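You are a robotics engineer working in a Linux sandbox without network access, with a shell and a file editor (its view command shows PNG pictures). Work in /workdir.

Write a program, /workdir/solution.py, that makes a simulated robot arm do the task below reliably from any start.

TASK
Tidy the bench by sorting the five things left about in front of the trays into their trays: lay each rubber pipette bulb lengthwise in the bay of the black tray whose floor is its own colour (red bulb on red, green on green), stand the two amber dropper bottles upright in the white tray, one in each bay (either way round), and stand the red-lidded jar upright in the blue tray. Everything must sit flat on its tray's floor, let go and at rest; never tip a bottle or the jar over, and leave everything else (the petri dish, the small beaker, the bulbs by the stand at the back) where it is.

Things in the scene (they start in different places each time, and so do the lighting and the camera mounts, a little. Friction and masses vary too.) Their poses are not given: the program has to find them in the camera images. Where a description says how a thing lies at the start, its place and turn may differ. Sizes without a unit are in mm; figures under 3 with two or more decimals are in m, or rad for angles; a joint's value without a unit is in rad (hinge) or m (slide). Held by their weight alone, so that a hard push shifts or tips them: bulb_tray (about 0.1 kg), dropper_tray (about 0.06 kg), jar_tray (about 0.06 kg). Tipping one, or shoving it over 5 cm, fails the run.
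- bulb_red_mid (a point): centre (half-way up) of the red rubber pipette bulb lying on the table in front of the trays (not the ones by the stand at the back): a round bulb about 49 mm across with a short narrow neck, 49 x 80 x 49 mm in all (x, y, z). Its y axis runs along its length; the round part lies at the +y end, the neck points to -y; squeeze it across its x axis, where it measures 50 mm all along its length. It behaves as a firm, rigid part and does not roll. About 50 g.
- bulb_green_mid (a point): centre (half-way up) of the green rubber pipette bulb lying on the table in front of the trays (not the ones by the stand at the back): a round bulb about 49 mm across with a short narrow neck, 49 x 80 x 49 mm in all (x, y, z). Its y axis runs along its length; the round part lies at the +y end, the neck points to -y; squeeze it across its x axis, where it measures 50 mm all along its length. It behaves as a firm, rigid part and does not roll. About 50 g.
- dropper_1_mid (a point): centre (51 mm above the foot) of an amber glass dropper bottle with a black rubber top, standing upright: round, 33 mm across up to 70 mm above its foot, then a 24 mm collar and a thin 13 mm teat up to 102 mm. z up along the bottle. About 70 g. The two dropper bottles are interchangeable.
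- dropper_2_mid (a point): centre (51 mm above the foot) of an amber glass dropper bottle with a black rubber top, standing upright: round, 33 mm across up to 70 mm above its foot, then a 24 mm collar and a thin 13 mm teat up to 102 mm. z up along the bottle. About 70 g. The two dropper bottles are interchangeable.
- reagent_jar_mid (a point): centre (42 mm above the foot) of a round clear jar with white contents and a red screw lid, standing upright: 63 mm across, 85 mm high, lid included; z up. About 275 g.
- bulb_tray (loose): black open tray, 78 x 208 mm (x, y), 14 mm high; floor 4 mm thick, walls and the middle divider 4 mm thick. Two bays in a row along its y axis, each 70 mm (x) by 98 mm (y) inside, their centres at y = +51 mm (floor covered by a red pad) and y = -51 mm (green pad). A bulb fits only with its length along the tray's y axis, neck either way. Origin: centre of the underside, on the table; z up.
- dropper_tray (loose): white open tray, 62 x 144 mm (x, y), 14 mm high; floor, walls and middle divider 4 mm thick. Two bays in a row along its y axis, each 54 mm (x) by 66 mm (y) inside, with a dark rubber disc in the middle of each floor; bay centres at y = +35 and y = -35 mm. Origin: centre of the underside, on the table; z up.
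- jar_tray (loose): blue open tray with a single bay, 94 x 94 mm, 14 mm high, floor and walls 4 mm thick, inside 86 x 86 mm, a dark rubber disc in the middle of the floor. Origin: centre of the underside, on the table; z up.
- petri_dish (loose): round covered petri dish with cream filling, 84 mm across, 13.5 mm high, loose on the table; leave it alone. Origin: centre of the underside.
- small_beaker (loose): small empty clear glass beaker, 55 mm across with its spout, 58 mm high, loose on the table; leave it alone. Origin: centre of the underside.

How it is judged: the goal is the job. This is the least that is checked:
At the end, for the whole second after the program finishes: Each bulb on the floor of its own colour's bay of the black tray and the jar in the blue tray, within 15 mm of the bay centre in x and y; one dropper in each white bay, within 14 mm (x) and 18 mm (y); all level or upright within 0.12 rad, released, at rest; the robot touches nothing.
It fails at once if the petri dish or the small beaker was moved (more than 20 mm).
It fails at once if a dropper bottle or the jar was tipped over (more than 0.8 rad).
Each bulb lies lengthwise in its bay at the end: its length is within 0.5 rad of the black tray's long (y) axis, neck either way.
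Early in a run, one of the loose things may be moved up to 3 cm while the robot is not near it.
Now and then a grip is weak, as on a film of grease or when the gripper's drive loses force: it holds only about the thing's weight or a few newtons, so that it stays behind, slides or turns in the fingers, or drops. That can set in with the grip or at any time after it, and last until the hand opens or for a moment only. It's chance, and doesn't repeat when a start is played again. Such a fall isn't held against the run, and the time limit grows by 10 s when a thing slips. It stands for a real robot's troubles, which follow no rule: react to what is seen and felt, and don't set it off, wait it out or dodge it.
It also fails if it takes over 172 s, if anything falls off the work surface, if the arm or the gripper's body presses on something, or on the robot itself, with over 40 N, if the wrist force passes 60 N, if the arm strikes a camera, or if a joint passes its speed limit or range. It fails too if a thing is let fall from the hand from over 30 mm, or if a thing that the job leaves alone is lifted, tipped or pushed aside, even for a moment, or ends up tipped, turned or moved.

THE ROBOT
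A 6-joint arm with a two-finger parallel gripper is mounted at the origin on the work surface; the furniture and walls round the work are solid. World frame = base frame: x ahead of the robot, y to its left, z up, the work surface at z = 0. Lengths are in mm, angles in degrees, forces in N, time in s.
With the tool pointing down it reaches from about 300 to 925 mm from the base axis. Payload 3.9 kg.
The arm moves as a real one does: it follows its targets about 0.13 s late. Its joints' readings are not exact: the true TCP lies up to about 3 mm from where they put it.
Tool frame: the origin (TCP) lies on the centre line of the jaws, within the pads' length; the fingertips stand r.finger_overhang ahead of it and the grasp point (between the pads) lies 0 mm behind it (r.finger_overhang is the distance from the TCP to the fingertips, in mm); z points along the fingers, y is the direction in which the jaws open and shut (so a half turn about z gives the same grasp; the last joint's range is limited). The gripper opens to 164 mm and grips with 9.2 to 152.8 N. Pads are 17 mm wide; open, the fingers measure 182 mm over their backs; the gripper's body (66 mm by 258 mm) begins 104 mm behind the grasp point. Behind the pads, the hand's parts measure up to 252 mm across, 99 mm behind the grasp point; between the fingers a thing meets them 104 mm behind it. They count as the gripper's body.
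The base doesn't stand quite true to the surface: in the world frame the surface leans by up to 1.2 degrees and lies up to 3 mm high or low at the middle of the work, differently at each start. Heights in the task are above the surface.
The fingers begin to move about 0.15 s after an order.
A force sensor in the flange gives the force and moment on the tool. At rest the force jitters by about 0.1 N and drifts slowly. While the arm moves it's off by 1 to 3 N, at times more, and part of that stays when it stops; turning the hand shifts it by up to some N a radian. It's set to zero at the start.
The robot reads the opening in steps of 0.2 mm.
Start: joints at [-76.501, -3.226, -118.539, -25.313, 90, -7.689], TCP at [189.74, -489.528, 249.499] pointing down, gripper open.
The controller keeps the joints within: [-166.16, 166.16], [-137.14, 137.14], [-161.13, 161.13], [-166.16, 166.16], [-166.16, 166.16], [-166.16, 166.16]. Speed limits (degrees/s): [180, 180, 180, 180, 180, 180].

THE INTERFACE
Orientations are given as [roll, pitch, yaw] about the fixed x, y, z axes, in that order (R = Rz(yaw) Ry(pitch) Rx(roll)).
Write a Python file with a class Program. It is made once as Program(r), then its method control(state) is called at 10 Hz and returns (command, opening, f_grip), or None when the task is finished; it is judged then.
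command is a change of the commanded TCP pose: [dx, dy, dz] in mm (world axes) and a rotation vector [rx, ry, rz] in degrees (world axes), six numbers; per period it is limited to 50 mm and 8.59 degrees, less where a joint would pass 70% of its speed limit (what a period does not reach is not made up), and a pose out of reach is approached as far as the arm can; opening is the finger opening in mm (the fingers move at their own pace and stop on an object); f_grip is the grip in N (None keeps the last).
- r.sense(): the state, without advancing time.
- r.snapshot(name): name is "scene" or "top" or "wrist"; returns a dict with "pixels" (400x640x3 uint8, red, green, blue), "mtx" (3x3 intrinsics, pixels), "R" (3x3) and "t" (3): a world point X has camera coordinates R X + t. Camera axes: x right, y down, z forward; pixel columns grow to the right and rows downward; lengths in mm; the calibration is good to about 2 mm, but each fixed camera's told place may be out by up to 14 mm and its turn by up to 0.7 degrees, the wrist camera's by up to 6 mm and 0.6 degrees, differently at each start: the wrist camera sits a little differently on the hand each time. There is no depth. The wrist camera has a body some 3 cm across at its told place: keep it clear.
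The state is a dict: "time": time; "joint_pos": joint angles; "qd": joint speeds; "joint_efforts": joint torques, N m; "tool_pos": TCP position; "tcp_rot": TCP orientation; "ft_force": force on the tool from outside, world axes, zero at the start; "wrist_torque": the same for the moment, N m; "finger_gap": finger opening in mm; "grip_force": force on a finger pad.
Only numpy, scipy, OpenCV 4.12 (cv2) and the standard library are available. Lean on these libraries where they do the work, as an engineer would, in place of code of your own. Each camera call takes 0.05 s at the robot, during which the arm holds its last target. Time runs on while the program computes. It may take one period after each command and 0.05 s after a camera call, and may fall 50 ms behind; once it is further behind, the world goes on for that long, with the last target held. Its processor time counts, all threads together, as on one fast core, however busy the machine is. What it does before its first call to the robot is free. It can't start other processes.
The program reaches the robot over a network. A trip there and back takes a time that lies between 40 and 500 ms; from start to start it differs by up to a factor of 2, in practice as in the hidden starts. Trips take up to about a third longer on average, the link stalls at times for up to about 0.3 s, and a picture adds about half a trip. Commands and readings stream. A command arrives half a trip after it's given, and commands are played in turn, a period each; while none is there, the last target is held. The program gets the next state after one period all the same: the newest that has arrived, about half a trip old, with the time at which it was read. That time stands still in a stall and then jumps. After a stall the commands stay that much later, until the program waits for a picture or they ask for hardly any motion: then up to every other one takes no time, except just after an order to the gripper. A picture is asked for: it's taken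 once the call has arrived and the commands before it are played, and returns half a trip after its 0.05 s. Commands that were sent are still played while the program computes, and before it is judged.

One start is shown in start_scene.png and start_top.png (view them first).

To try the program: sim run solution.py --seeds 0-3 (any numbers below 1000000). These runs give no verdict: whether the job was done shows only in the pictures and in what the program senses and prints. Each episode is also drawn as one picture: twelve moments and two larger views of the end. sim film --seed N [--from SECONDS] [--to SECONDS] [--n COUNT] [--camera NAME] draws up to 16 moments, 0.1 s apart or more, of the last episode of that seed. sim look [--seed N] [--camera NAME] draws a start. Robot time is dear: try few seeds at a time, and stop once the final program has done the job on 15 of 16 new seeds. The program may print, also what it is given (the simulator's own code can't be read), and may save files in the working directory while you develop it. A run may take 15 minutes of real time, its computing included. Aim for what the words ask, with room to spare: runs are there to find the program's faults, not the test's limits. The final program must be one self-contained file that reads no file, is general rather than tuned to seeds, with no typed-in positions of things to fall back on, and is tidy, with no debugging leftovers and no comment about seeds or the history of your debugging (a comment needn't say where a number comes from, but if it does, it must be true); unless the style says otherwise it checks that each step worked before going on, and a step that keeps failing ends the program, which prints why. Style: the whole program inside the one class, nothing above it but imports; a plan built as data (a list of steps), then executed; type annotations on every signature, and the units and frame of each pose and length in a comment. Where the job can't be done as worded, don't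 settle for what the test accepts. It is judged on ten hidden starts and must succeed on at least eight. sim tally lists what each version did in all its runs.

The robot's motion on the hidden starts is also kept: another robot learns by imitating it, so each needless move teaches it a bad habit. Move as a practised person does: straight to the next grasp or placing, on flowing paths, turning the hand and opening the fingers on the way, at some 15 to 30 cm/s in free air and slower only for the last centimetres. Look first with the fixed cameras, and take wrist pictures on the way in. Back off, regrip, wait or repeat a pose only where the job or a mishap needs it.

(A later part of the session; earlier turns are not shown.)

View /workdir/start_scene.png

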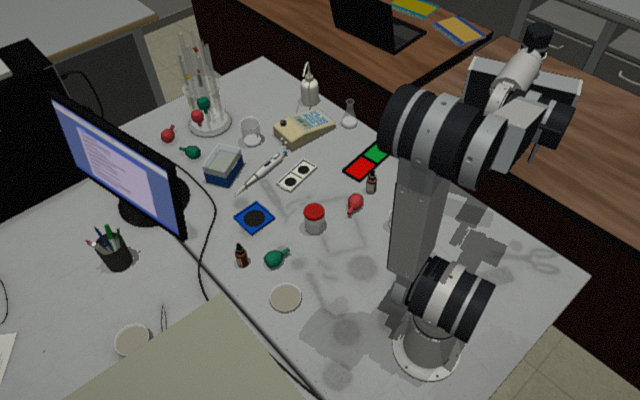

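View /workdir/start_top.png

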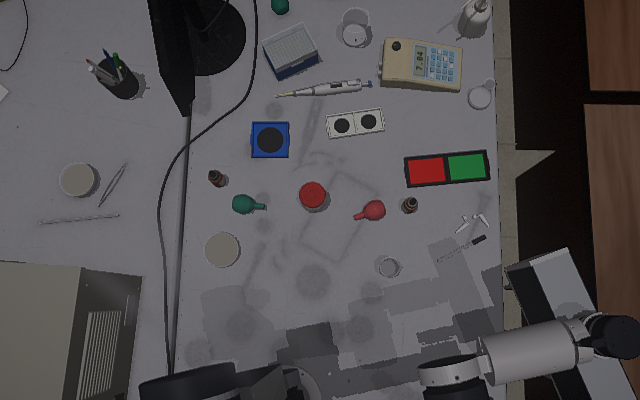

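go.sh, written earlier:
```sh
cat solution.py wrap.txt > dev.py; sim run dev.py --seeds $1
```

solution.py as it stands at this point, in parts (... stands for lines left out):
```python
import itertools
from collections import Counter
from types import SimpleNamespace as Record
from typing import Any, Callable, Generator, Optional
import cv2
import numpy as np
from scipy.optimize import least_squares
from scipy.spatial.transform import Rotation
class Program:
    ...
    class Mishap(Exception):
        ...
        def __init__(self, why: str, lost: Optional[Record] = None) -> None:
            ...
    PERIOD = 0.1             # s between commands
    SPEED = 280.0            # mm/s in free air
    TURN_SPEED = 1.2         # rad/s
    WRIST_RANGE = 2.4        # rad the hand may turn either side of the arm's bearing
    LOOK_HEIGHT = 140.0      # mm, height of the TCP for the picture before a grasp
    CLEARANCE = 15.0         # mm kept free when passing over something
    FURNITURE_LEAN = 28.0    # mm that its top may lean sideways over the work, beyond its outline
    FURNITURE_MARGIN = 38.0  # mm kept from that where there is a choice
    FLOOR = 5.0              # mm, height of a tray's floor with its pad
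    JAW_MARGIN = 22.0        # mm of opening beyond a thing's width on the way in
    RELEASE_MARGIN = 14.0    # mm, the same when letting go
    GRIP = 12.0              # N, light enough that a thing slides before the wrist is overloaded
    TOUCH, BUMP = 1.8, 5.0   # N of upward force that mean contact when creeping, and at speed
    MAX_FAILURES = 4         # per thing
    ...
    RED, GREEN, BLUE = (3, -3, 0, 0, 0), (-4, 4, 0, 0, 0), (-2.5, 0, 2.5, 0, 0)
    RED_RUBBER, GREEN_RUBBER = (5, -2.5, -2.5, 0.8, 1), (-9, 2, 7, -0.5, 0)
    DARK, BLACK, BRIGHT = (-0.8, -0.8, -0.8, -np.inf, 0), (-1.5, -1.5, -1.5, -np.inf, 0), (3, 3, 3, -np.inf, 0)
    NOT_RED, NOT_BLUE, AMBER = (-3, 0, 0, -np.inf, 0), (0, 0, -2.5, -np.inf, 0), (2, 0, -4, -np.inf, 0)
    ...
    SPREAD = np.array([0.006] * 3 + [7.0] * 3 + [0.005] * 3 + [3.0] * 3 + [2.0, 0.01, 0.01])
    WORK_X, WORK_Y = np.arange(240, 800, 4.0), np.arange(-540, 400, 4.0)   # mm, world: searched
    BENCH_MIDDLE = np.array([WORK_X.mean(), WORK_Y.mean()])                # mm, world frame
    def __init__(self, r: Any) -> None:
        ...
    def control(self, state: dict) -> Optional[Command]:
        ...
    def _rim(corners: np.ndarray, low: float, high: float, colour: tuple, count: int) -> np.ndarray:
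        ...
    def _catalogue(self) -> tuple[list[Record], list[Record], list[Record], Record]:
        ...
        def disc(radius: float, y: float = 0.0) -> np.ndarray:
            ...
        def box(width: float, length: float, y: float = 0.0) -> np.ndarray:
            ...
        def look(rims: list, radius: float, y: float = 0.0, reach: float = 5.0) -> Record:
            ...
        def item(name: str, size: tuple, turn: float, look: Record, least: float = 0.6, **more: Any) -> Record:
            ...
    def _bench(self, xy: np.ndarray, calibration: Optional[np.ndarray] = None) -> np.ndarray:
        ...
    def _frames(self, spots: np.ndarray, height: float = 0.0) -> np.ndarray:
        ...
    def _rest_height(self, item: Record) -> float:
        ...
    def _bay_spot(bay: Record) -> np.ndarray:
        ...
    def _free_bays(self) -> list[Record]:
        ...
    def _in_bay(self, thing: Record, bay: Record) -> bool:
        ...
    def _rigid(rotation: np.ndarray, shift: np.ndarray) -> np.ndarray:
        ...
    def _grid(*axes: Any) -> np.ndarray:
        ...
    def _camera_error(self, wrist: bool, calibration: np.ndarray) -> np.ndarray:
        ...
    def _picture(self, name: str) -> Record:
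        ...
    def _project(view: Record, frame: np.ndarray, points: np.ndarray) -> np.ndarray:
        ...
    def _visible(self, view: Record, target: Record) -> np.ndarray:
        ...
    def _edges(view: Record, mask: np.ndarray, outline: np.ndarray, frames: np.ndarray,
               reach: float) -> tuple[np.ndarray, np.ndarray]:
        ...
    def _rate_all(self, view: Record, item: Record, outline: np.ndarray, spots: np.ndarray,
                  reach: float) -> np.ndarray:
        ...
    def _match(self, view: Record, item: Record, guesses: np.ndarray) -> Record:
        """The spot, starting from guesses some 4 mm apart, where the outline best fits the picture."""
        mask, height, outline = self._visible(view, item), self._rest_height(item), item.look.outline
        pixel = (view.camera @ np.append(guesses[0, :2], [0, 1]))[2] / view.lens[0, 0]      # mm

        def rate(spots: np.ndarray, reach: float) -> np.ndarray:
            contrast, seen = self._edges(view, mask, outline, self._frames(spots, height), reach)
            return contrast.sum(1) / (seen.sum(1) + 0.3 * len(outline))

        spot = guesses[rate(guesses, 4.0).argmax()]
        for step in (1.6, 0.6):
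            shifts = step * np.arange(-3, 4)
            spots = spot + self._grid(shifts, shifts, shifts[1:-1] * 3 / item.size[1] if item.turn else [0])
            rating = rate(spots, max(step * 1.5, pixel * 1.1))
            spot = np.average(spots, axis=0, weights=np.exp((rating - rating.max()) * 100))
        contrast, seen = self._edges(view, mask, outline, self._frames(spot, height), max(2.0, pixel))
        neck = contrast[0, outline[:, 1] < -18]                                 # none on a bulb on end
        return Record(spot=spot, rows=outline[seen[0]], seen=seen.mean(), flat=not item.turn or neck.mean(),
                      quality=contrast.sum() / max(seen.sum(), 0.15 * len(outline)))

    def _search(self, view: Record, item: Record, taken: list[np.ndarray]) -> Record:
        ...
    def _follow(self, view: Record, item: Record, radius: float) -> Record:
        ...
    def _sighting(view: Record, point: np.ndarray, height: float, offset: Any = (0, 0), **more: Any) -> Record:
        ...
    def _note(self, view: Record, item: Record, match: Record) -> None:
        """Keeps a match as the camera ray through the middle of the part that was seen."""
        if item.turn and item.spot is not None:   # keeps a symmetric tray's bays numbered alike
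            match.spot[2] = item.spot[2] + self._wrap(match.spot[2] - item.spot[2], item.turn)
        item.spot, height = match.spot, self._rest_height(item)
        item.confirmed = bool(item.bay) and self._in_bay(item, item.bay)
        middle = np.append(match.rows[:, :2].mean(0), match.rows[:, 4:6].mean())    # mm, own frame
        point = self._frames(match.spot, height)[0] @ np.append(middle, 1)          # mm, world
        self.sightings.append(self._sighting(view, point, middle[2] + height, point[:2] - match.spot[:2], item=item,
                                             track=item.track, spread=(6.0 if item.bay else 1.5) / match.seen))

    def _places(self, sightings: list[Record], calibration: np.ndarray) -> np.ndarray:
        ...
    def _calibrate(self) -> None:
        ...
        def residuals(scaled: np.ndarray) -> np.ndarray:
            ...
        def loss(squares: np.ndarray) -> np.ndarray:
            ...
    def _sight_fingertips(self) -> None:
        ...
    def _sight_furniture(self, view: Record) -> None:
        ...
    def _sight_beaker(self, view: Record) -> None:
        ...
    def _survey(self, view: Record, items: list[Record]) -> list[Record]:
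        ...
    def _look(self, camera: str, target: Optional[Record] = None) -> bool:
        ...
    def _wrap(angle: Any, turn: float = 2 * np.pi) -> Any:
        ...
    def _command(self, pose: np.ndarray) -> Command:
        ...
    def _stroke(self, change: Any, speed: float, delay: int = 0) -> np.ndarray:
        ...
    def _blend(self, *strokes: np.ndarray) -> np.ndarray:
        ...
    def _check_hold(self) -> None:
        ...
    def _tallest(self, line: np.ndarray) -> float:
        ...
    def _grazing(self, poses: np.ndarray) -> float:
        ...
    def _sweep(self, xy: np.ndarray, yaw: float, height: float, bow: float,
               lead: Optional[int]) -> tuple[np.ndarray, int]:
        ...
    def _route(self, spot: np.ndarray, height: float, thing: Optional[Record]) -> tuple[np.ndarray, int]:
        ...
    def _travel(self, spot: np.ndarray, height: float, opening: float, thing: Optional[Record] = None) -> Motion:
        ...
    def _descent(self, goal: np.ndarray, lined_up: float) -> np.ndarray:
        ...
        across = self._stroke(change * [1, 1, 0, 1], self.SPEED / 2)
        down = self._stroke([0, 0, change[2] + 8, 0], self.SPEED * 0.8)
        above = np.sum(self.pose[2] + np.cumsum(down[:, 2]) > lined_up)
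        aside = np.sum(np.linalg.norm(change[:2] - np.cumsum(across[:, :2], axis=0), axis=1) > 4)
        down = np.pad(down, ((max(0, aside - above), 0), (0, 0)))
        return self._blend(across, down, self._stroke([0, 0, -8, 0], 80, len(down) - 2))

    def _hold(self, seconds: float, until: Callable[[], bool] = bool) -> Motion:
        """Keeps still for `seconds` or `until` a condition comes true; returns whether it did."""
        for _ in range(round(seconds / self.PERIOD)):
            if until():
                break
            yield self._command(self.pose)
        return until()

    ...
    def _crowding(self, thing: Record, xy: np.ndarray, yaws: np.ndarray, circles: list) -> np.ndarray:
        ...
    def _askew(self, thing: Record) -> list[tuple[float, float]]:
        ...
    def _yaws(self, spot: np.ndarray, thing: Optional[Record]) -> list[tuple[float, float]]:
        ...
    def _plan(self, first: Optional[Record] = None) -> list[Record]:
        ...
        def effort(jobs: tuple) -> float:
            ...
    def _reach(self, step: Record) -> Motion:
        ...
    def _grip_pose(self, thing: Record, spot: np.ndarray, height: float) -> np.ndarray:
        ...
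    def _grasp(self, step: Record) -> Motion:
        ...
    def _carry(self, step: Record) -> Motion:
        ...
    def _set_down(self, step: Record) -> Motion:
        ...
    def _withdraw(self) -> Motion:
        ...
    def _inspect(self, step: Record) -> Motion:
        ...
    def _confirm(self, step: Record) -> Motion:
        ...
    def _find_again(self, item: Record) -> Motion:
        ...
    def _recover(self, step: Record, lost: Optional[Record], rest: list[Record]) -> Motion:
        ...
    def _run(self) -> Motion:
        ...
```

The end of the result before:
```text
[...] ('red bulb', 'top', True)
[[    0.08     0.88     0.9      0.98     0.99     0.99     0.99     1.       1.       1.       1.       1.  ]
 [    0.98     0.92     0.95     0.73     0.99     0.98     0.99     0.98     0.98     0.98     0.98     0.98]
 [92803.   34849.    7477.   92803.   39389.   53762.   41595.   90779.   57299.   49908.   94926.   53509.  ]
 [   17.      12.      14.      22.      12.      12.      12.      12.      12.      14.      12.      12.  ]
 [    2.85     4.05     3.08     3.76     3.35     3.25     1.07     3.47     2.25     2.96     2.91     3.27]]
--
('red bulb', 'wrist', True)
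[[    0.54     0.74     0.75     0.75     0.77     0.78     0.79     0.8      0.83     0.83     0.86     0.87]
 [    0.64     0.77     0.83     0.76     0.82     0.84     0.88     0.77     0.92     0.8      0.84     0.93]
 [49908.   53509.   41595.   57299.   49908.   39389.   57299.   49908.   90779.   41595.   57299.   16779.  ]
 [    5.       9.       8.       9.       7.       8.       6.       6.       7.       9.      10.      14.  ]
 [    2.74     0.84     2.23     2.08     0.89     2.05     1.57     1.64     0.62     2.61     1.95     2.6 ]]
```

```bash
cd /workdir; python3 - <<'E'
s=open('solution.py').read()
def rep(a,b):
    global s
    assert a in s,a
    s=s.replace(a,b)
rep('''        neck = contrast[0, outline[:, 1] < -18]                                 # none on a bulb on end
        return Record(spot=spot, rows=outline[seen[0]], seen=seen.mean(), flat=not item.turn or neck.mean(),
''','''        flat = not item.turn or contrast[0, outline[:, 1] < -18].mean() > 0.6   # a bulb's neck shows
        return Record(spot=spot, rows=outline[seen[0]], seen=seen.mean(), flat=flat,
''')
rep("self._in_bay(item, item.bay)\n","self._in_bay(item, item.bay) and (match.flat or item.confirmed)\n")
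rep("Callable[[], bool] = bool","Callable[[], bool] = lambda: False")
open('solution.py','w').write(s)
E
sed -n 185,700p solution.py; awk 'length>120' solution.py | wc -l
```

```bash
cd /workdir; inj(){ (cat solution.py wrap.txt; echo "FAULTS=$2"; cat inj.txt) > inj.py; sim run inj.py --seeds $1; }
inj 13 "dict(dropper=(1,1),red=(12,14))"; bash go.sh 20-23
```

```text

    @staticmethod
    def _rigid(rotation: np.ndarray, shift: np.ndarray) -> np.ndarray:
        matrix = np.eye(4)
        matrix[:3, :3], matrix[:3, 3] = rotation, shift
        return matrix

    @staticmethod
    def _grid(*axes: Any) -> np.ndarray:
        return np.stack(np.meshgrid(*axes, indexing="ij"), -1).reshape(-1, len(axes))

    def _camera_error(self, wrist: bool, calibration: np.ndarray) -> np.ndarray:
        """Told camera frame to true camera frame."""
        error = calibration[6:12] if wrist else calibration[:6]
        return self._rigid(cv2.Rodrigues(error[:3])[0], error[3:])

    def _picture(self, name: str) -> Record:
        """A picture; `told` and `camera` take world to camera coordinates, as told and corrected."""
        shot = self.r.snapshot(name)
        self.state = self.r.sense()
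        told, wrist = self._rigid(shot["R"], shot["t"]), name == "wrist"
        pixels = np.log(cv2.GaussianBlur(shot["pixels"].astype(np.float32), (0, 0), 0.6) + 12)
        return Record(pixels=pixels, lens=np.asarray(shot["mtx"]), told=told, wrist=wrist,
                      camera=self._camera_error(wrist, self.calibration) @ told)

    @staticmethod
    def _project(view: Record, frame: np.ndarray, points: np.ndarray) -> np.ndarray:
        """Pixels of points given in `frame`."""
        matrix = view.lens @ (view.camera @ frame)[:3]
        image = points @ matrix[:, :3].T + matrix[:, 3]
        return image[..., :2] / image[..., 2:]

    def _visible(self, view: Record, target: Record) -> np.ndarray:
        """Mask of the pixels where neither the hand nor a sorted or held thing hides `target`."""
        solids = []                               # frame, corner points in it (mm)
        tool = np.linalg.inv(view.told) @ self.mount
        if view.wrist:
            jaw, tip = self.state["finger_gap"] / 2, self.r.finger_overhang
            finger = np.vstack([self._grid([-10, 10], [jaw - 2, jaw + 11], [tip + 1]),
                                self._grid([-14, 16], [jaw - 2, jaw + 46], [-99])])
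            solids = [(tool, finger), (tool, finger * [1, -1, 1]), (tool, self._grid([-60, 31], [-129, 129], [-99]))]
        for thing in self.things:
            x, y, z = thing.size / [2, 2, 1] + 2
            if thing is self.held and view.wrist:
                solids.append((tool, self._grid([-y, y], [-x, x], [thing.grasp + thing.sag, thing.grasp - z])))
            elif thing.bay and thing is not target:
                solids.append((self._frames(thing.spot, self.FLOOR)[0], self._grid([-x, x], [-y, y], [0, z])))
        mask = np.ones(view.pixels.shape[:2], np.uint8)
        for frame, points in solids:
            pixels = self._project(view, frame, points).clip(-1e4, 1e4)
            cv2.fillConvexPoly(mask, cv2.convexHull(pixels.astype(np.int32)), 0)
        return mask

    @staticmethod
    def _edges(view: Record, mask: np.ndarray, outline: np.ndarray, frames: np.ndarray,
               reach: float) -> tuple[np.ndarray, np.ndarray]:
        """For the outline put in each frame: the contrast (-1 to 1) from `reach` mm inside to
        `reach` mm outside each of its points, and whether that point can be seen."""
        point, normal, colour = outline[:, :2], outline[:, 2:4], outline[:, 6:].astype(np.float32)
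        local = view.camera @ frames
        eye = -np.einsum("nij,ni->nj", local[:, :3, :2], local[:, :3, 3])
        facing = eye @ normal.T > (point * normal).sum(1)     # there the lower edge is the outline
        z = np.where(facing, outline[:, 4], outline[:, 5]).astype(np.float32)
        matrix = (view.lens @ local[:, :3]).astype(np.float32)
        origin = matrix[:, :, 2:3] * z[:, None] + matrix[:, :, 3:]
        contrast, seen = 0.0, True
        for sign in (1, -1):
            image = matrix[:, :, :2] @ (point - sign * reach * normal).T.astype(np.float32) + origin
            u, v = image[:, 0] / image[:, 2], image[:, 1] / image[:, 2]
            shade = np.einsum("npc,pc->np", cv2.remap(view.pixels, u, v, cv2.INTER_LINEAR), colour[:, :3])
            contrast += sign * np.maximum(shade, colour[:, 3])
            seen &= cv2.remap(mask, u, v, cv2.INTER_NEAREST) > 0
        return np.tanh(np.where(colour[:, 4], abs(contrast), contrast)) * seen, seen

    def _rate_all(self, view: Record, item: Record, outline: np.ndarray, spots: np.ndarray,
                  reach: float) -> np.ndarray:
        """Total contrast along the outline for each of very many spots."""
        mask = self._visible(view, item)
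        return np.concatenate([self._edges(view, mask, outline, frames, reach)[0].sum(1)
                               for frames in np.array_split(self._frames(spots), 1 + len(spots) // 4000)])

    def _match(self, view: Record, item: Record, guesses: np.ndarray) -> Record:
        """The spot, starting from guesses some 4 mm apart, where the outline best fits the picture."""
        mask, height, outline = self._visible(view, item), self._rest_height(item), item.look.outline
        pixel = (view.camera @ np.append(guesses[0, :2], [0, 1]))[2] / view.lens[0, 0]      # mm

        def rate(spots: np.ndarray, reach: float) -> np.ndarray:
            contrast, seen = self._edges(view, mask, outline, self._frames(spots, height), reach)
            return contrast.sum(1) / (seen.sum(1) + 0.3 * len(outline))

        spot = guesses[rate(guesses, 4.0).argmax()]
        for step in (1.6, 0.6):
            shifts = step * np.arange(-3, 4)
            spots = spot + self._grid(shifts, shifts, shifts[1:-1] * 3 / item.size[1] if item.turn else [0])
            rating = rate(spots, max(step * 1.5, pixel * 1.1))
            spot = np.average(spots, axis=0, weights=np.exp((rating - rating.max()) * 100))
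        contrast, seen = self._edges(view, mask, outline, self._frames(spot, height), max(2.0, pixel))
        flat = not item.turn or contrast[0, outline[:, 1] < -18].mean() > 0.6   # a bulb's neck shows
        return Record(spot=spot, rows=outline[seen[0]], seen=seen.mean(), flat=flat,
                      quality=contrast.sum() / max(seen.sum(), 0.15 * len(outline)))

    def _search(self, view: Record, item: Record, taken: list[np.ndarray]) -> Record:
        """The best match for `item` anywhere in the work area, away from the `taken` spots."""
        places = self._grid(self.WORK_X, self.WORK_Y, [0])
        for spot in taken:
            places = places[np.linalg.norm(places[:, :2] - spot[:2], axis=1) > 50]
        look, yaws = item.look, np.arange(0, item.turn or 0.01, 9 / item.size[1])
        rings = self._rate_all(view, item, look.ring, places, look.ring_reach)
        best = places[np.argsort(-rings)[:max(100, 1500 // len(yaws))]] @ [1, 1j, 0]
        centres = (best[:, None] - 1j * look.ring_y * np.exp(1j * yaws)).ravel()
        return self._match(view, item, np.column_stack([centres.real, centres.imag, np.tile(yaws, len(best))]))

    def _follow(self, view: Record, item: Record, radius: float) -> Record:
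        """The best match for `item` within `radius` mm of where it is thought to be."""
        shifts = np.arange(-radius, radius + 1, 4.0)
        moves = self._grid(shifts, shifts, np.array([0, -9, 9]) / item.size[1] if item.turn else [0])
        return self._match(view, item, item.spot + moves[np.hypot(*moves.T[:2]) <= radius])

    @staticmethod
    def _sighting(view: Record, point: np.ndarray, height: float, offset: Any = (0, 0), **more: Any) -> Record:
        """The camera ray to a world point at a known height, `offset` (world x, y) from an origin."""
        return Record(wrist=view.wrist, to_world=np.linalg.inv(view.told), ray=(view.camera @ point)[:3],
                      height=height, offset=offset, **more)

    def _note(self, view: Record, item: Record, match: Record) -> None:
        """Keeps a match as the camera ray through the middle of the part that was seen."""
        if item.turn and item.spot is not None:   # keeps a symmetric tray's bays numbered alike
            match.spot[2] = item.spot[2] + self._wrap(match.spot[2] - item.spot[2], item.turn)
        item.spot, height = match.spot, self._rest_height(item)
        item.confirmed = bool(item.bay) and self._in_bay(item, item.bay) and (match.flat or item.confirmed)
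        middle = np.append(match.rows[:, :2].mean(0), match.rows[:, 4:6].mean())    # mm, own frame
        point = self._frames(match.spot, height)[0] @ np.append(middle, 1)          # mm, world
        self.sightings.append(self._sighting(view, point, middle[2] + height, point[:2] - match.spot[:2], item=item,
                                             track=item.track, spread=(6.0 if item.bay else 1.5) / match.seen))

    def _places(self, sightings: list[Record], calibration: np.ndarray) -> np.ndarray:
        """World x, y of the item in each sighting, were this the calibration."""
        undo = np.linalg.inv([self._camera_error(wrist, calibration) for wrist in (False, True)])
        to_world = np.array([s.to_world for s in sightings]) @ undo[[int(s.wrist) for s in sightings]]
        eye = to_world[:, :3, 3]
        ray = np.einsum("nij,nj->ni", to_world[:, :3, :3], [s.ray for s in sightings])
        drop = self._bench(eye, calibration) + [s.height for s in sightings] - eye[:, 2]
        length = drop / (ray[:, 2] - ray[:, :2] @ calibration[13:])
        return eye[:, :2] + length[:, None] * ray[:, :2] - [s.offset for s in sightings]

    def _calibrate(self) -> None:
        """Fits both cameras and the bench plane so that all sightings of an item agree and the
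        fingertips show where they are. The robust loss discounts an item that was moved."""
        seen = self.sightings
        first, second = np.array([(i, j) for i, j in itertools.combinations(range(len(seen)), 2)
                                  if seen[i].item is seen[j].item and seen[i].track == seen[j].track],
                                 int).reshape(-1, 2).T
        spread = np.array([s.spread for s in seen])
        spread = np.hypot(spread[first], spread[second])[:, None]

        def residuals(scaled: np.ndarray) -> np.ndarray:
            calibration = scaled * self.SPREAD
            places, error = self._places(seen, calibration), self._camera_error(True, calibration)
            tips = [(error @ tip)[:2] - (error @ tip)[2] * ray[:2] / ray[2] for tip, ray in self.fingertips]
            return np.concatenate([((places[first] - places[second]) / spread).ravel(),
                                   np.ravel(tips) / 0.3, scaled])

        def loss(squares: np.ndarray) -> np.ndarray:
            rho = np.array([squares, np.ones_like(squares), np.zeros_like(squares)])
            root = np.sqrt(1 + squares[:2 * len(first)])
            rho[:2, :len(root)] = 2 * (root - 1), 1 / root
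            return rho

        fit = least_squares(residuals, self.calibration / self.SPREAD, loss=loss, ftol=1e-3, max_nfev=12)
        self.calibration = fit.x * self.SPREAD
        for sighting, place in zip(seen, self._places(seen, self.calibration)):
            if sighting.track == sighting.item.track:
                sighting.item.spot = np.append(place, sighting.item.spot[2])
        for obstacle in (self.furniture, self.glass):
            if obstacle.sightings:
                obstacle.places = self._places(obstacle.sightings, self.calibration)

    def _sight_fingertips(self) -> None:
        """Finds the pads' front corners in a wrist picture, which ties that camera to the hand."""
        view = self._picture("wrist")
        tool = self._rigid(Rotation.from_euler("xyz", self.state["tcp_rot"], degrees=True).as_matrix(),
                           self.state["tool_pos"])
        self.mount = view.told @ tool
        everywhere = np.ones(view.pixels.shape[:2], np.uint8)
        for side in (1, -1):
            corner = np.array([8.5, side * self.state["finger_gap"] / 2, self.r.finger_overhang, 1])
            outline = np.array(                   # mm, tool axes, from the corner
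                [[x, 0, 0, -side, 0, 0, *self.DARK] for x in np.linspace(-15, -2, 8)]
                + [[0, side * y, 1, 0, 0, 0, *self.DARK] for y in np.linspace(1, 7, 8)])
            found = corner
            for step, reach in ((0.8, 1.2), (0.1, 0.6)):
                corners = found + step * self._grid(range(-12, 13), range(-12, 13), [0], [0])
                frames = np.tile(tool, (len(corners), 1, 1))
                frames[:, :, 3] = corners @ tool.T
                rating = self._edges(view, everywhere, outline, frames, reach)[0].mean(1)
                found = corners[rating.argmax()]
            if rating.max() > 0.4:
                self.fingertips.append((self.mount @ corner, (self.mount @ found)[:3]))

    def _sight_furniture(self, view: Record) -> None:
        """Takes whatever is large, black and no tray for furniture (the monitor), and keeps
        sightings of its outline at the lowest height that the gripper's body comes to."""
        height = 100.0                            # mm
        points = self._grid(self.WORK_X + 80, self.WORK_Y, [height], [1])       # mm, world frame
        pixels = self._project(view, np.eye(4), points[:, :3]).astype(np.float32)
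        light = cv2.remap(view.pixels.max(2), pixels.reshape(len(self.WORK_X), -1, 2), None,
                          cv2.INTER_LINEAR, borderMode=cv2.BORDER_REPLICATE)
        black = cv2.morphologyEx(np.uint8(light < np.median(light) - 0.85), cv2.MORPH_OPEN, np.ones((3, 3)))
        for contour in cv2.findContours(black, cv2.RETR_EXTERNAL, cv2.CHAIN_APPROX_NONE)[0]:
            edge = points[contour[::2, 0] @ [1, len(self.WORK_Y)]]
            on_tray = any(np.linalg.norm(edge[:, :2].mean(0) - tray.spot[:2]) < 90 for tray in self.trays)
            if np.ptp(edge[:, :2], axis=0).min() > 64 and not on_tray:
                self.furniture.sightings += [self._sighting(view, point, height) for point in edge]

    def _sight_beaker(self, view: Record) -> None:
        """Takes any bright ring close to a thing for the beaker's rim. Glass is too faint to be
        sure of, so this only steers the jaws, and everything passes above its height."""
        spots = self._grid(self.WORK_X[0] + 3 * np.arange(150), self.WORK_Y[0] + 3 * np.arange(310), [0])
        apart = np.min([np.linalg.norm(spots[:, :2] - thing.spot[:2], axis=1) for thing in self.things], 0)
        free = np.min([np.linalg.norm(spots[:, :2] - self._bay_spot(bay)[:2], axis=1) for bay in self.bays], 0)
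        spots, outline = spots[(apart > 55) & (apart < 105) & (free > 85)], self.beaker.look.outline
        rating = self._rate_all(view, self.beaker, outline, spots, 2.5) / len(outline)
        top = self.beaker.size[2]
        self.glass.sightings = [self._sighting(view, np.array([x, y, top, 1]), top) for x, y, _ in spots[rating > 0.24]]

    def _survey(self, view: Record, items: list[Record]) -> list[Record]:
        """Searches a picture for the items; returns those that it does not show."""
        missing = {item.name: item for item in items}
< truncated lines 229-280 >
....ndarray) -> float:
        """Height of the tallest thing that the fingers come near at any of these world x, y."""
        return max([self.beaker.size[2]] + [
            thing.size[2] + self._rest_height(thing) for thing in self.things if thing is not self.held
            and np.linalg.norm(line - thing.spot[:2], axis=-1).min() < 85 + thing.size[1] / 2])

    def _grazing(self, poses: np.ndarray) -> float:
        """Cost of how near these poses bring the gripper's body and wrist camera to furniture."""
        outline = self.furniture.places @ [1, 1j]                               # mm, world x + iy
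        leaning = outline + 1j * self.FURNITURE_LEAN * np.sign(self.BENCH_MIDDLE[1] - outline.imag)
        offsets = np.append(outline, leaning) - (poses[:, :2] @ [1, 1j])[:, None]
        local = offsets * np.exp(-1j * poses[:, 3:])                            # mm, hand axes
        body = np.hypot(np.maximum(abs(local.real) - 33, 0), np.maximum(abs(local.imag) - 129, 0))
        room = np.minimum(body, abs(local - 82) - 20).min(1, initial=self.FURNITURE_MARGIN)
        return np.sum((self.FURNITURE_MARGIN - np.array([room.min(), room[-1]])) ** 3) / 300

    def _sweep(self, xy: np.ndarray, yaw: float, height: float, bow: float,
               lead: Optional[int]) -> tuple[np.ndarray, int]:
        """Poses that rise clear of what stands around and go across to `height` or more above
        world `xy`, and the period in which they start across. They curve `bow` mm towards the
        base, and the hand turns `lead` periods ahead of the move, or evenly along it if None."""
        start, tips = self.pose, self.r.finger_overhang
        inward = -bow * (start[:2] + xy) / np.linalg.norm(start[:2] + xy)
        line = np.linspace(start[:2], xy, 30) + np.outer(np.hanning(30), inward)
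        below = self.held.grasp + self.held.sag if self.held else tips          # mm under the TCP
        left_behind = self.held.size[2] + tips if self.held else 0.0            # should the grip fail
        free = max(self._tallest(start[:2]) + below, left_behind) + self._bench(start)
        climb = max(height, self._tallest(line) + below + self.CLEARANCE) + self._bench(xy) - start[2]
        rise = self._stroke([0, 0, max(climb, 0), 0], self.SPEED)
        delay = int(np.sum(start[2] + np.cumsum(rise[:-2, 2]) < free))
        shift, turn = np.array([*(xy - start[:2]), min(climb, 0), 0]), np.array([0, 0, 0, yaw - start[3]])
        distance = np.linalg.norm(shift) + 1
        speed = self.SPEED * distance / (distance + 2 * bow)
        if lead is None:
            across = [self._stroke(shift + turn, speed, delay)]
        else:
            across = [self._stroke(shift, speed, delay + max(lead, 0)),
                      self._stroke(turn, speed, delay + max(-lead, 0))]
        curve = np.pad(np.diff(np.hanning(len(across[0]) - delay + 1)), (delay, 0))
        return self._blend(rise, *across, np.outer(curve, [*inward, 0, 0])), delay

    def _route(self, spot: np.ndarray, height: float, thing: Optional[Record]) -> tuple[np.ndarray, int]:
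        """The plainest sweep to above `spot` that suits `thing` there and spares the furniture."""
        least, best = np.inf, None
        for cost, yaw in self._yaws(spot, thing):
            for extra, bow, lead in ((0, 0, None), (0.5, 0, 0), (1, 0, -4), (1, 0, 4), (1, 35, None),
                                     (2, 70, None), (2.5, 50, -4), (2.5, 50, 4)):
                if cost + extra < least:
                    sweep = self._sweep(spot[:2], yaw, height, bow, lead)
                    total = cost + extra + self._grazing(sweep[0])
                    if total < least:
                        least, best = total, sweep
        return best

    def _travel(self, spot: np.ndarray, height: float, opening: float, thing: Optional[Record] = None) -> Motion:
        """Follows the route to above `spot`, setting the opening once the fingers are in free air."""
        route, delay = self._route(spot, height, thing)
        for count, pose in enumerate(route):
            self._check_hold()
            if count > delay:
                self.opening = opening
            yield self._command(pose)

    def _descent(self, goal: np.ndarray, lined_up: float) -> np.ndarray:
        """Poses down to pose `goal`: slow at the end, and over it from world z `lined_up` down."""
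        change = goal - self.pose
        across = self._stroke(change * [1, 1, 0, 1], self.SPEED / 2)
        down = self._stroke([0, 0, change[2] + 8, 0], self.SPEED * 0.8)
        above = np.sum(self.pose[2] + np.cumsum(down[:, 2]) > lined_up)
        aside = np.sum(np.linalg.norm(change[:2] - np.cumsum(across[:, :2], axis=0), axis=1) > 4)
        down = np.pad(down, ((max(0, aside - above), 0), (0, 0)))
        return self._blend(across, down, self._stroke([0, 0, -8, 0], 80, len(down) - 2))

    def _hold(self, seconds: float, until: Callable[[], bool] = lambda: False) -> Motion:
        """Keeps still for `seconds` or `until` a condition comes true; returns whether it did."""
        for _ in range(round(seconds / self.PERIOD)):
            if until():
                break
            yield self._command(self.pose)
        return until()

    # ------------------------------------------------------------------ planning

    def _crowding(self, thing: Record, xy: np.ndarray, yaws: np.ndarray, circles: list) -> np.ndarray:
        """For each yaw, how far (mm) the circles (world x, y, radius) reach into the room that the
        fingers need when open round `thing` at `xy`."""
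        circles, reach = np.reshape(circles, (-1, 3)), (thing.size[0] + self.JAW_MARGIN) / 2 + 15
        backs = xy @ [1, 1j] + np.outer(np.exp(1j * yaws), [1j * reach, -1j * reach])
        room = abs(backs[..., None] - circles @ [1, 1j, 0]) - circles[:, 2]
        return 25 - room.min((1, 2), initial=25)

    def _askew(self, thing: Record) -> list[tuple[float, float]]:
        """(cost, rad) of holding the jaws off a bulb's axis, to spare the furniture. Closing jaws
        turn a loose bulb square to them; a held one has only the play of its bay."""
        limit = 0.12 if thing is self.held else 0.3
        return [(4 * share ** 2, share * limit) for share in (0, -0.5, 0.5, -1, 1)]

    def _yaws(self, spot: np.ndarray, thing: Optional[Record]) -> list[tuple[float, float]]:
        """(cost, yaw) of the ways to arrive over `spot`, best first: little turning, finger room."""
        bearing = np.arctan2(spot[1], spot[0])
        if thing and thing.turn:
            cost, turns = np.array([(cost, self._wrap(spot[2] + side + angle - bearing))
                                    for cost, angle in self._askew(thing) for side in (np.pi / 2, -np.pi / 2)]).T
        else:
            turns = np.linspace(-1.9, 1.9, 21)
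            cost = 0.3 * turns ** 2
        yaws = bearing + turns
        cost += (yaws - self.pose[3]) ** 2 + 0.3 * turns ** 2
        if thing:
            circles = ([(*t.spot[:2], t.size[1] / 2) for t in self.things if t is not thing]
                       + [(*xy, self.beaker.size[0] / 2) for xy in self.glass.places])
            cost += 0.3 * self._crowding(thing, spot[:2], yaws, circles)
        return sorted(zip(cost[abs(turns) < self.WRIST_RANGE], yaws[abs(turns) < self.WRIST_RANGE]))

    def _plan(self, first: Optional[Record] = None) -> list[Record]:
        """The steps that are left, from the thing `first` on if one is given, in the order with
        the least travel and the most finger room."""
        loose = [thing for thing in self.things if not thing.bay]
        blocks = {(a.name, b.name): self._crowding(
            a, a.spot[:2], np.array([a.spot[2] + np.pi / 2]) if a.turn else np.linspace(0, np.pi, 12),
            [(*b.spot[:2], b.size[1] / 2)]).min() for a in loose for b in loose}
        pairings = [list(zip(loose, bays)) for bays in itertools.permutations(self._free_bays())
                    if all(thing.kind == bay.kind for thing, bay in zip(loose, bays))]

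        def effort(jobs: tuple) -> float:
            route = [self.pose[:2]] + [s[:2] for thing, bay in jobs for s in (thing.spot, self._bay_spot(bay))]
            return (np.linalg.norm(np.diff(route, axis=0), axis=1).sum() - 1000 * any(t is first for t, _ in jobs[:1])
                    + 30 * sum(blocks[a.name, b.name] for (a, _), (b, _) in itertools.combinations(jobs, 2)))

        jobs = min((order for pairs in pairings for order in itertools.permutations(pairs)), key=effort)
        steps = [Record(action=action, thing=thing, bay=bay) for thing, bay in jobs
                 for action in (self._reach, self._grasp, self._carry, self._set_down)]
        return (steps + [Record(action=self._inspect, thing=None, bay=None)]
                + [Record(action=self._confirm, thing=thing, bay=None) for thing in self.things])

    # ------------------------------------------------------------------ the steps

    def _reach(self, step: Record) -> Motion:
        """Moves over a thing, opening on the way, and looks at it."""
        thing = step.thing
        yield from self._travel(thing.spot, self.LOOK_HEIGHT, thing.size[0] + self.JAW_MARGIN, thing)
        if not self._look("wrist", thing):
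            raise self.Mishap(f"the {thing.name} is not where it was", thing)

    def _grip_pose(self, thing: Record, spot: np.ndarray, height: float) -> np.ndarray:
        """The pose, nearest in yaw, that holds `thing` when it rests at `spot` and `height`."""
        pose = np.append(self._frames(spot, height)[0, :3] @ [0, 0, thing.grasp, 1], self.pose[3])
        if thing.turn:
            pose[3] += self._wrap(spot[2] + np.pi / 2 - pose[3], np.pi)
            pose[3] += min((cost + self._grazing(pose + [[0, 0, 0, angle]]), angle)
                           for cost, angle in self._askew(thing))[1]
        return pose

    def _grasp(self, step: Record) -> Motion:
        """Goes down round a thing and closes on it."""
        thing = step.thing
        goal = self._grip_pose(thing, thing.spot, 0.0)
        resting = self.state["ft_force"][2]
        for pose in self._descent(goal, goal[2] - thing.grasp + thing.size[2] + self.r.finger_overhang + 5):
            if self.state["ft_force"][2] - resting > 2 * self.BUMP:
                raise self.Mishap(f"the fingers met something on the way down to the {thing.name}")
            yield self._command(pose)
        self.opening = 0.0
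        firm = yield from self._hold(1.6, lambda: self.state["grip_force"] > 0.7 * self.GRIP)
        if not firm or not -6 < self.state["finger_gap"] - thing.size[0] < 18:    # wide if it leans
            raise self.Mishap(f"the fingers have no firm hold of the {thing.name}")
        self.held, thing.track = thing, thing.track + 1
        thing.gap, thing.sag = thing.size[0], 0.0                 # mm; sag: how far it may have slid
        thing.twist = np.copysign(np.pi / 2, self._wrap(thing.spot[2] - goal[3]))       # from the hand's yaw

    def _carry(self, step: Record) -> Motion:
        """Takes the held thing over its bay and looks at the tray."""
        yield from self._travel(self._bay_spot(step.bay), 0.0, 0.0, step.thing)
        if not self._look("wrist", step.bay.tray):
            raise self.Mishap(f"the {step.bay.tray.name} is not where it was", step.bay.tray)

    def _set_down(self, step: Record) -> Motion:
        """Lowers the held thing until the floor bears it, and lets go. A weak grip gives way
        before the floor is felt, so the creep also ends a little below the expected height."""
        thing, spot = step.thing, self._bay_spot(step.bay)
        goal = self._grip_pose(thing, spot, self.FLOOR)
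        slow = goal + [0, 0, thing.sag + 4, 0]
        creep = np.arange(0, thing.sag + 11, 1.5 if thing.sag else 0.8)[1:]     # mm below `slow`
        forces = []
        for pose in np.vstack([self._descent(slow, slow[2] + 30), slow - np.outer(creep, [0, 0, 1, 0])]):
            self._check_hold()
            forces.append(self.state["ft_force"][2])
            early = self.state["tool_pos"][2] - slow[2]
            if forces[-1] - np.median(forces) > (self.TOUCH if early < 1.5 else self.BUMP):
                break
            yield self._command(pose)
        if early > 5:                             # it has slid down, or something is in the way
            yield from self._hold(0.5)
            if early > 35 or self.state["ft_force"][2] - np.median(forces) < self.TOUCH:
                raise self.Mishap(f"the {thing.name} met something on the way down")
        self.held, self.opening = None, thing.size[0] + self.RELEASE_MARGIN
        thing.bay, thing.spot, thing.confirmed = step.bay, np.append(spot[:2], goal[3] + thing.twist), False
        yield self._command(np.array([*self.pose[:2], self.state["tool_pos"][2] - 0.5, self.pose[3]]))
        if not (yield from self._hold(2.0, lambda: self.state["finger_gap"] > thing.size[0] + 6)):
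            raise self.Mishap(f"the fingers did not let go of the {thing.name}")

    def _withdraw(self) -> Motion:
        """Draws the hand back towards the base, out of the top camera's view of the trays."""
        spot = np.append(390 * self.pose[:2] / np.linalg.norm(self.pose[:2]), 0)
        yield from self._travel(spot, 190, self.opening)

    def _inspect(self, step: Record) -> Motion:
        """Leaves the trays and looks at those things that have not been seen in their bays yet."""
        yield from self._withdraw()
        for camera in ("top", "wrist"):
            if not all(thing.confirmed for thing in self.things):
                self._look(camera)

    def _confirm(self, step: Record) -> Motion:
        """Takes a closer look at a thing if no picture has shown it in its bay."""
        if not step.thing.confirmed:
            yield from self._reach(step)
        if not step.thing.confirmed:
            raise self.Mishap(f"the {step.thing.name} is not in its bay")

    def _find_again(self, item: Record) -> Motion:
        """Searches for a lost item from where the hand is, and failing that from further back."""
        for withdrawn in (False, True):
            if withdrawn:
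                yield from self._withdraw()
            if any(not self._survey(self._picture(camera), [item]) for camera in ("wrist", "top")):
                return
        raise self.Mishap(f"the {item.name} cannot be found, or has fallen over")

    def _recover(self, step: Record, lost: Optional[Record], rest: list[Record]) -> Motion:
        """Sizes up the situation after a step has failed; returns the steps to go on with."""
        thing, braking = step.thing, self.change * [1, 1, self.change[2] > 0, 1]
        for share in (0.6, 0.25):
            yield self._command(self.pose + share * braking)
        yield from self._hold(0.6, lambda: not self.held or self.state["finger_gap"] < 8)
        gap = self.state["finger_gap"]
        if self.held and thing.kind == "dropper" and 8 < gap < thing.gap - 5:   # caught by its top
0
```

```text
seed 13: ran (50.83 s, 0.48 s of it while the program computed)
  peaks (forces smoothed over 0.04 s; joint_speed as a share of its limit): {'wrist_N': 27.61, 'joint_speed': 0.43}
  printed:
    tag 79930
    inject red bulb 5.7583
    sag red bulb 6.0 _carry 0.0
    At 6.5 s the red bulb slipped in the fingers.
    inject dropper 1 25.5917
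    sag dropper 1 26.0 _carry 0.0
    Done: all five things have been seen in their bays.
    touch [-1.1, -1.6, 7.2, -2.4, -0.3] pics 18 tips 2 furn 84 4 bench [ 0.2 -0.2  0.6]
    red bulb [ 4.1 -0. ] 0.8 dropper 1 [-2.3 -1.9] 0.91 dropper 2 [-0.8 -2.6] 0.89 jar [ 1.5 -1.4] 0.98 green bulb [ 1.5 -1. ] 0.8
seed 13 drawn, picture: /workdir/pics/film_27_13.png
1 run
seed 20: ran (42.2 s, 0.49 s of it while the program computed)
  peaks (forces smoothed over 0.04 s; joint_speed as a share of its limit): {'wrist_N': 25.67, 'joint_speed': 0.45}
  printed:
    tag 45020
    force 34.37 [  1.6 -14.1  -0.4] [532.9 -97.1 101.9] 97.61031900775501 [-0.38, -0.09, -0.24]
    force 37.59 [  3.6 -14.6  -1.4] [ 594.2 -379.3   95. ] 91.9743417588784 [-0.23, -0.19, -0.22]
    Done: all five things have been seen in their bays.
    touch [-0.3, 1.1, 0.1, 2.2, 7.7] pics 15 tips 2 furn 90 0 bench [-0.2  0.2  0.2]
    dropper 1 [-2.8 -2.2] 0.91 red bulb [1.9 1.6] 0.89 dropper 2 [-3.4 -0.9] 0.88 jar [2.4 1.8] 1.0 green bulb [ 1.7 -5.6] 0.74
seed 21: ran (42.84 s, 0.42 s of it while the program computed)
  peaks (forces smoothed over 0.04 s; joint_speed as a share of its limit): {'wrist_N': 13.0, 'joint_speed': 0.45}
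  printed:
    tag 35375
    Done: all five things have been seen in their bays.
    touch [-4.2, -2.4, -1.5, -4.1, -0.2] pics 13 tips 2 furn 83 1 bench [ 0.6 -0.2 -0.4]
    red bulb [ 1.8 -0.6] 0.92 dropper 1 [-1.3  0.9] 0.79 jar [3.  0.3] 0.97 green bulb [ 3.3 -4.5] 0.96 dropper 2 [-1.   1.2] 0.81
seed 22: ran (46.79 s, 0.48 s of it while the program computed)
  peaks (forces smoothed over 0.04 s; joint_speed as a share of its limit): {'wrist_N': 22.99, 'joint_speed': 0.42}
  printed:
    tag 75818
    Done: all five things have been seen in their bays.
    touch [-3.1, -1.4, 1.0, -1.4, 1.7] pics 13 tips 2 furn 88 0 bench [-1.4 -0.3 -0. ]
    green bulb [ 3.3 -1.6] 0.92 red bulb [ 2.4 -2.6] 0.98 dropper 1 [-4.4  1.6] 0.99 dropper 2 [-2.8  1.7] 0.93 jar [1.7 0. ] 1.0
seed 23: ran (42.05 s, 0.49 s of it while the program computed)
  peaks (forces smoothed over 0.04 s; joint_speed as a share of its limit): {'wrist_N': 17.03, 'joint_speed': 0.37}
  printed:
    tag 71924
    Done: all five things have been seen in their bays.
    touch [2.8, -1.4, 0.4, 3.2, 0.9] pics 13 tips 2 furn 87 1 bench [ 2.4 -0.1 -0.5]
    dropper 1 [ 1.6 -0.2] 0.96 dropper 2 [-2.4 -2.2] 0.94 red bulb [ 1.5 -1.3] 0.97 green bulb [ 0.3 -1.7] 0.95 jar [ 2.5 -1.2] 1.0
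seed 20 drawn, picture: /workdir/pics/film_31_20.png
seed 21 drawn, picture: /workdir/pics/film_31_21.png
seed 22 drawn, picture: /workdir/pics/film_31_22.png
seed 23 drawn, picture: /workdir/pics/film_31_23.png
4 run
```

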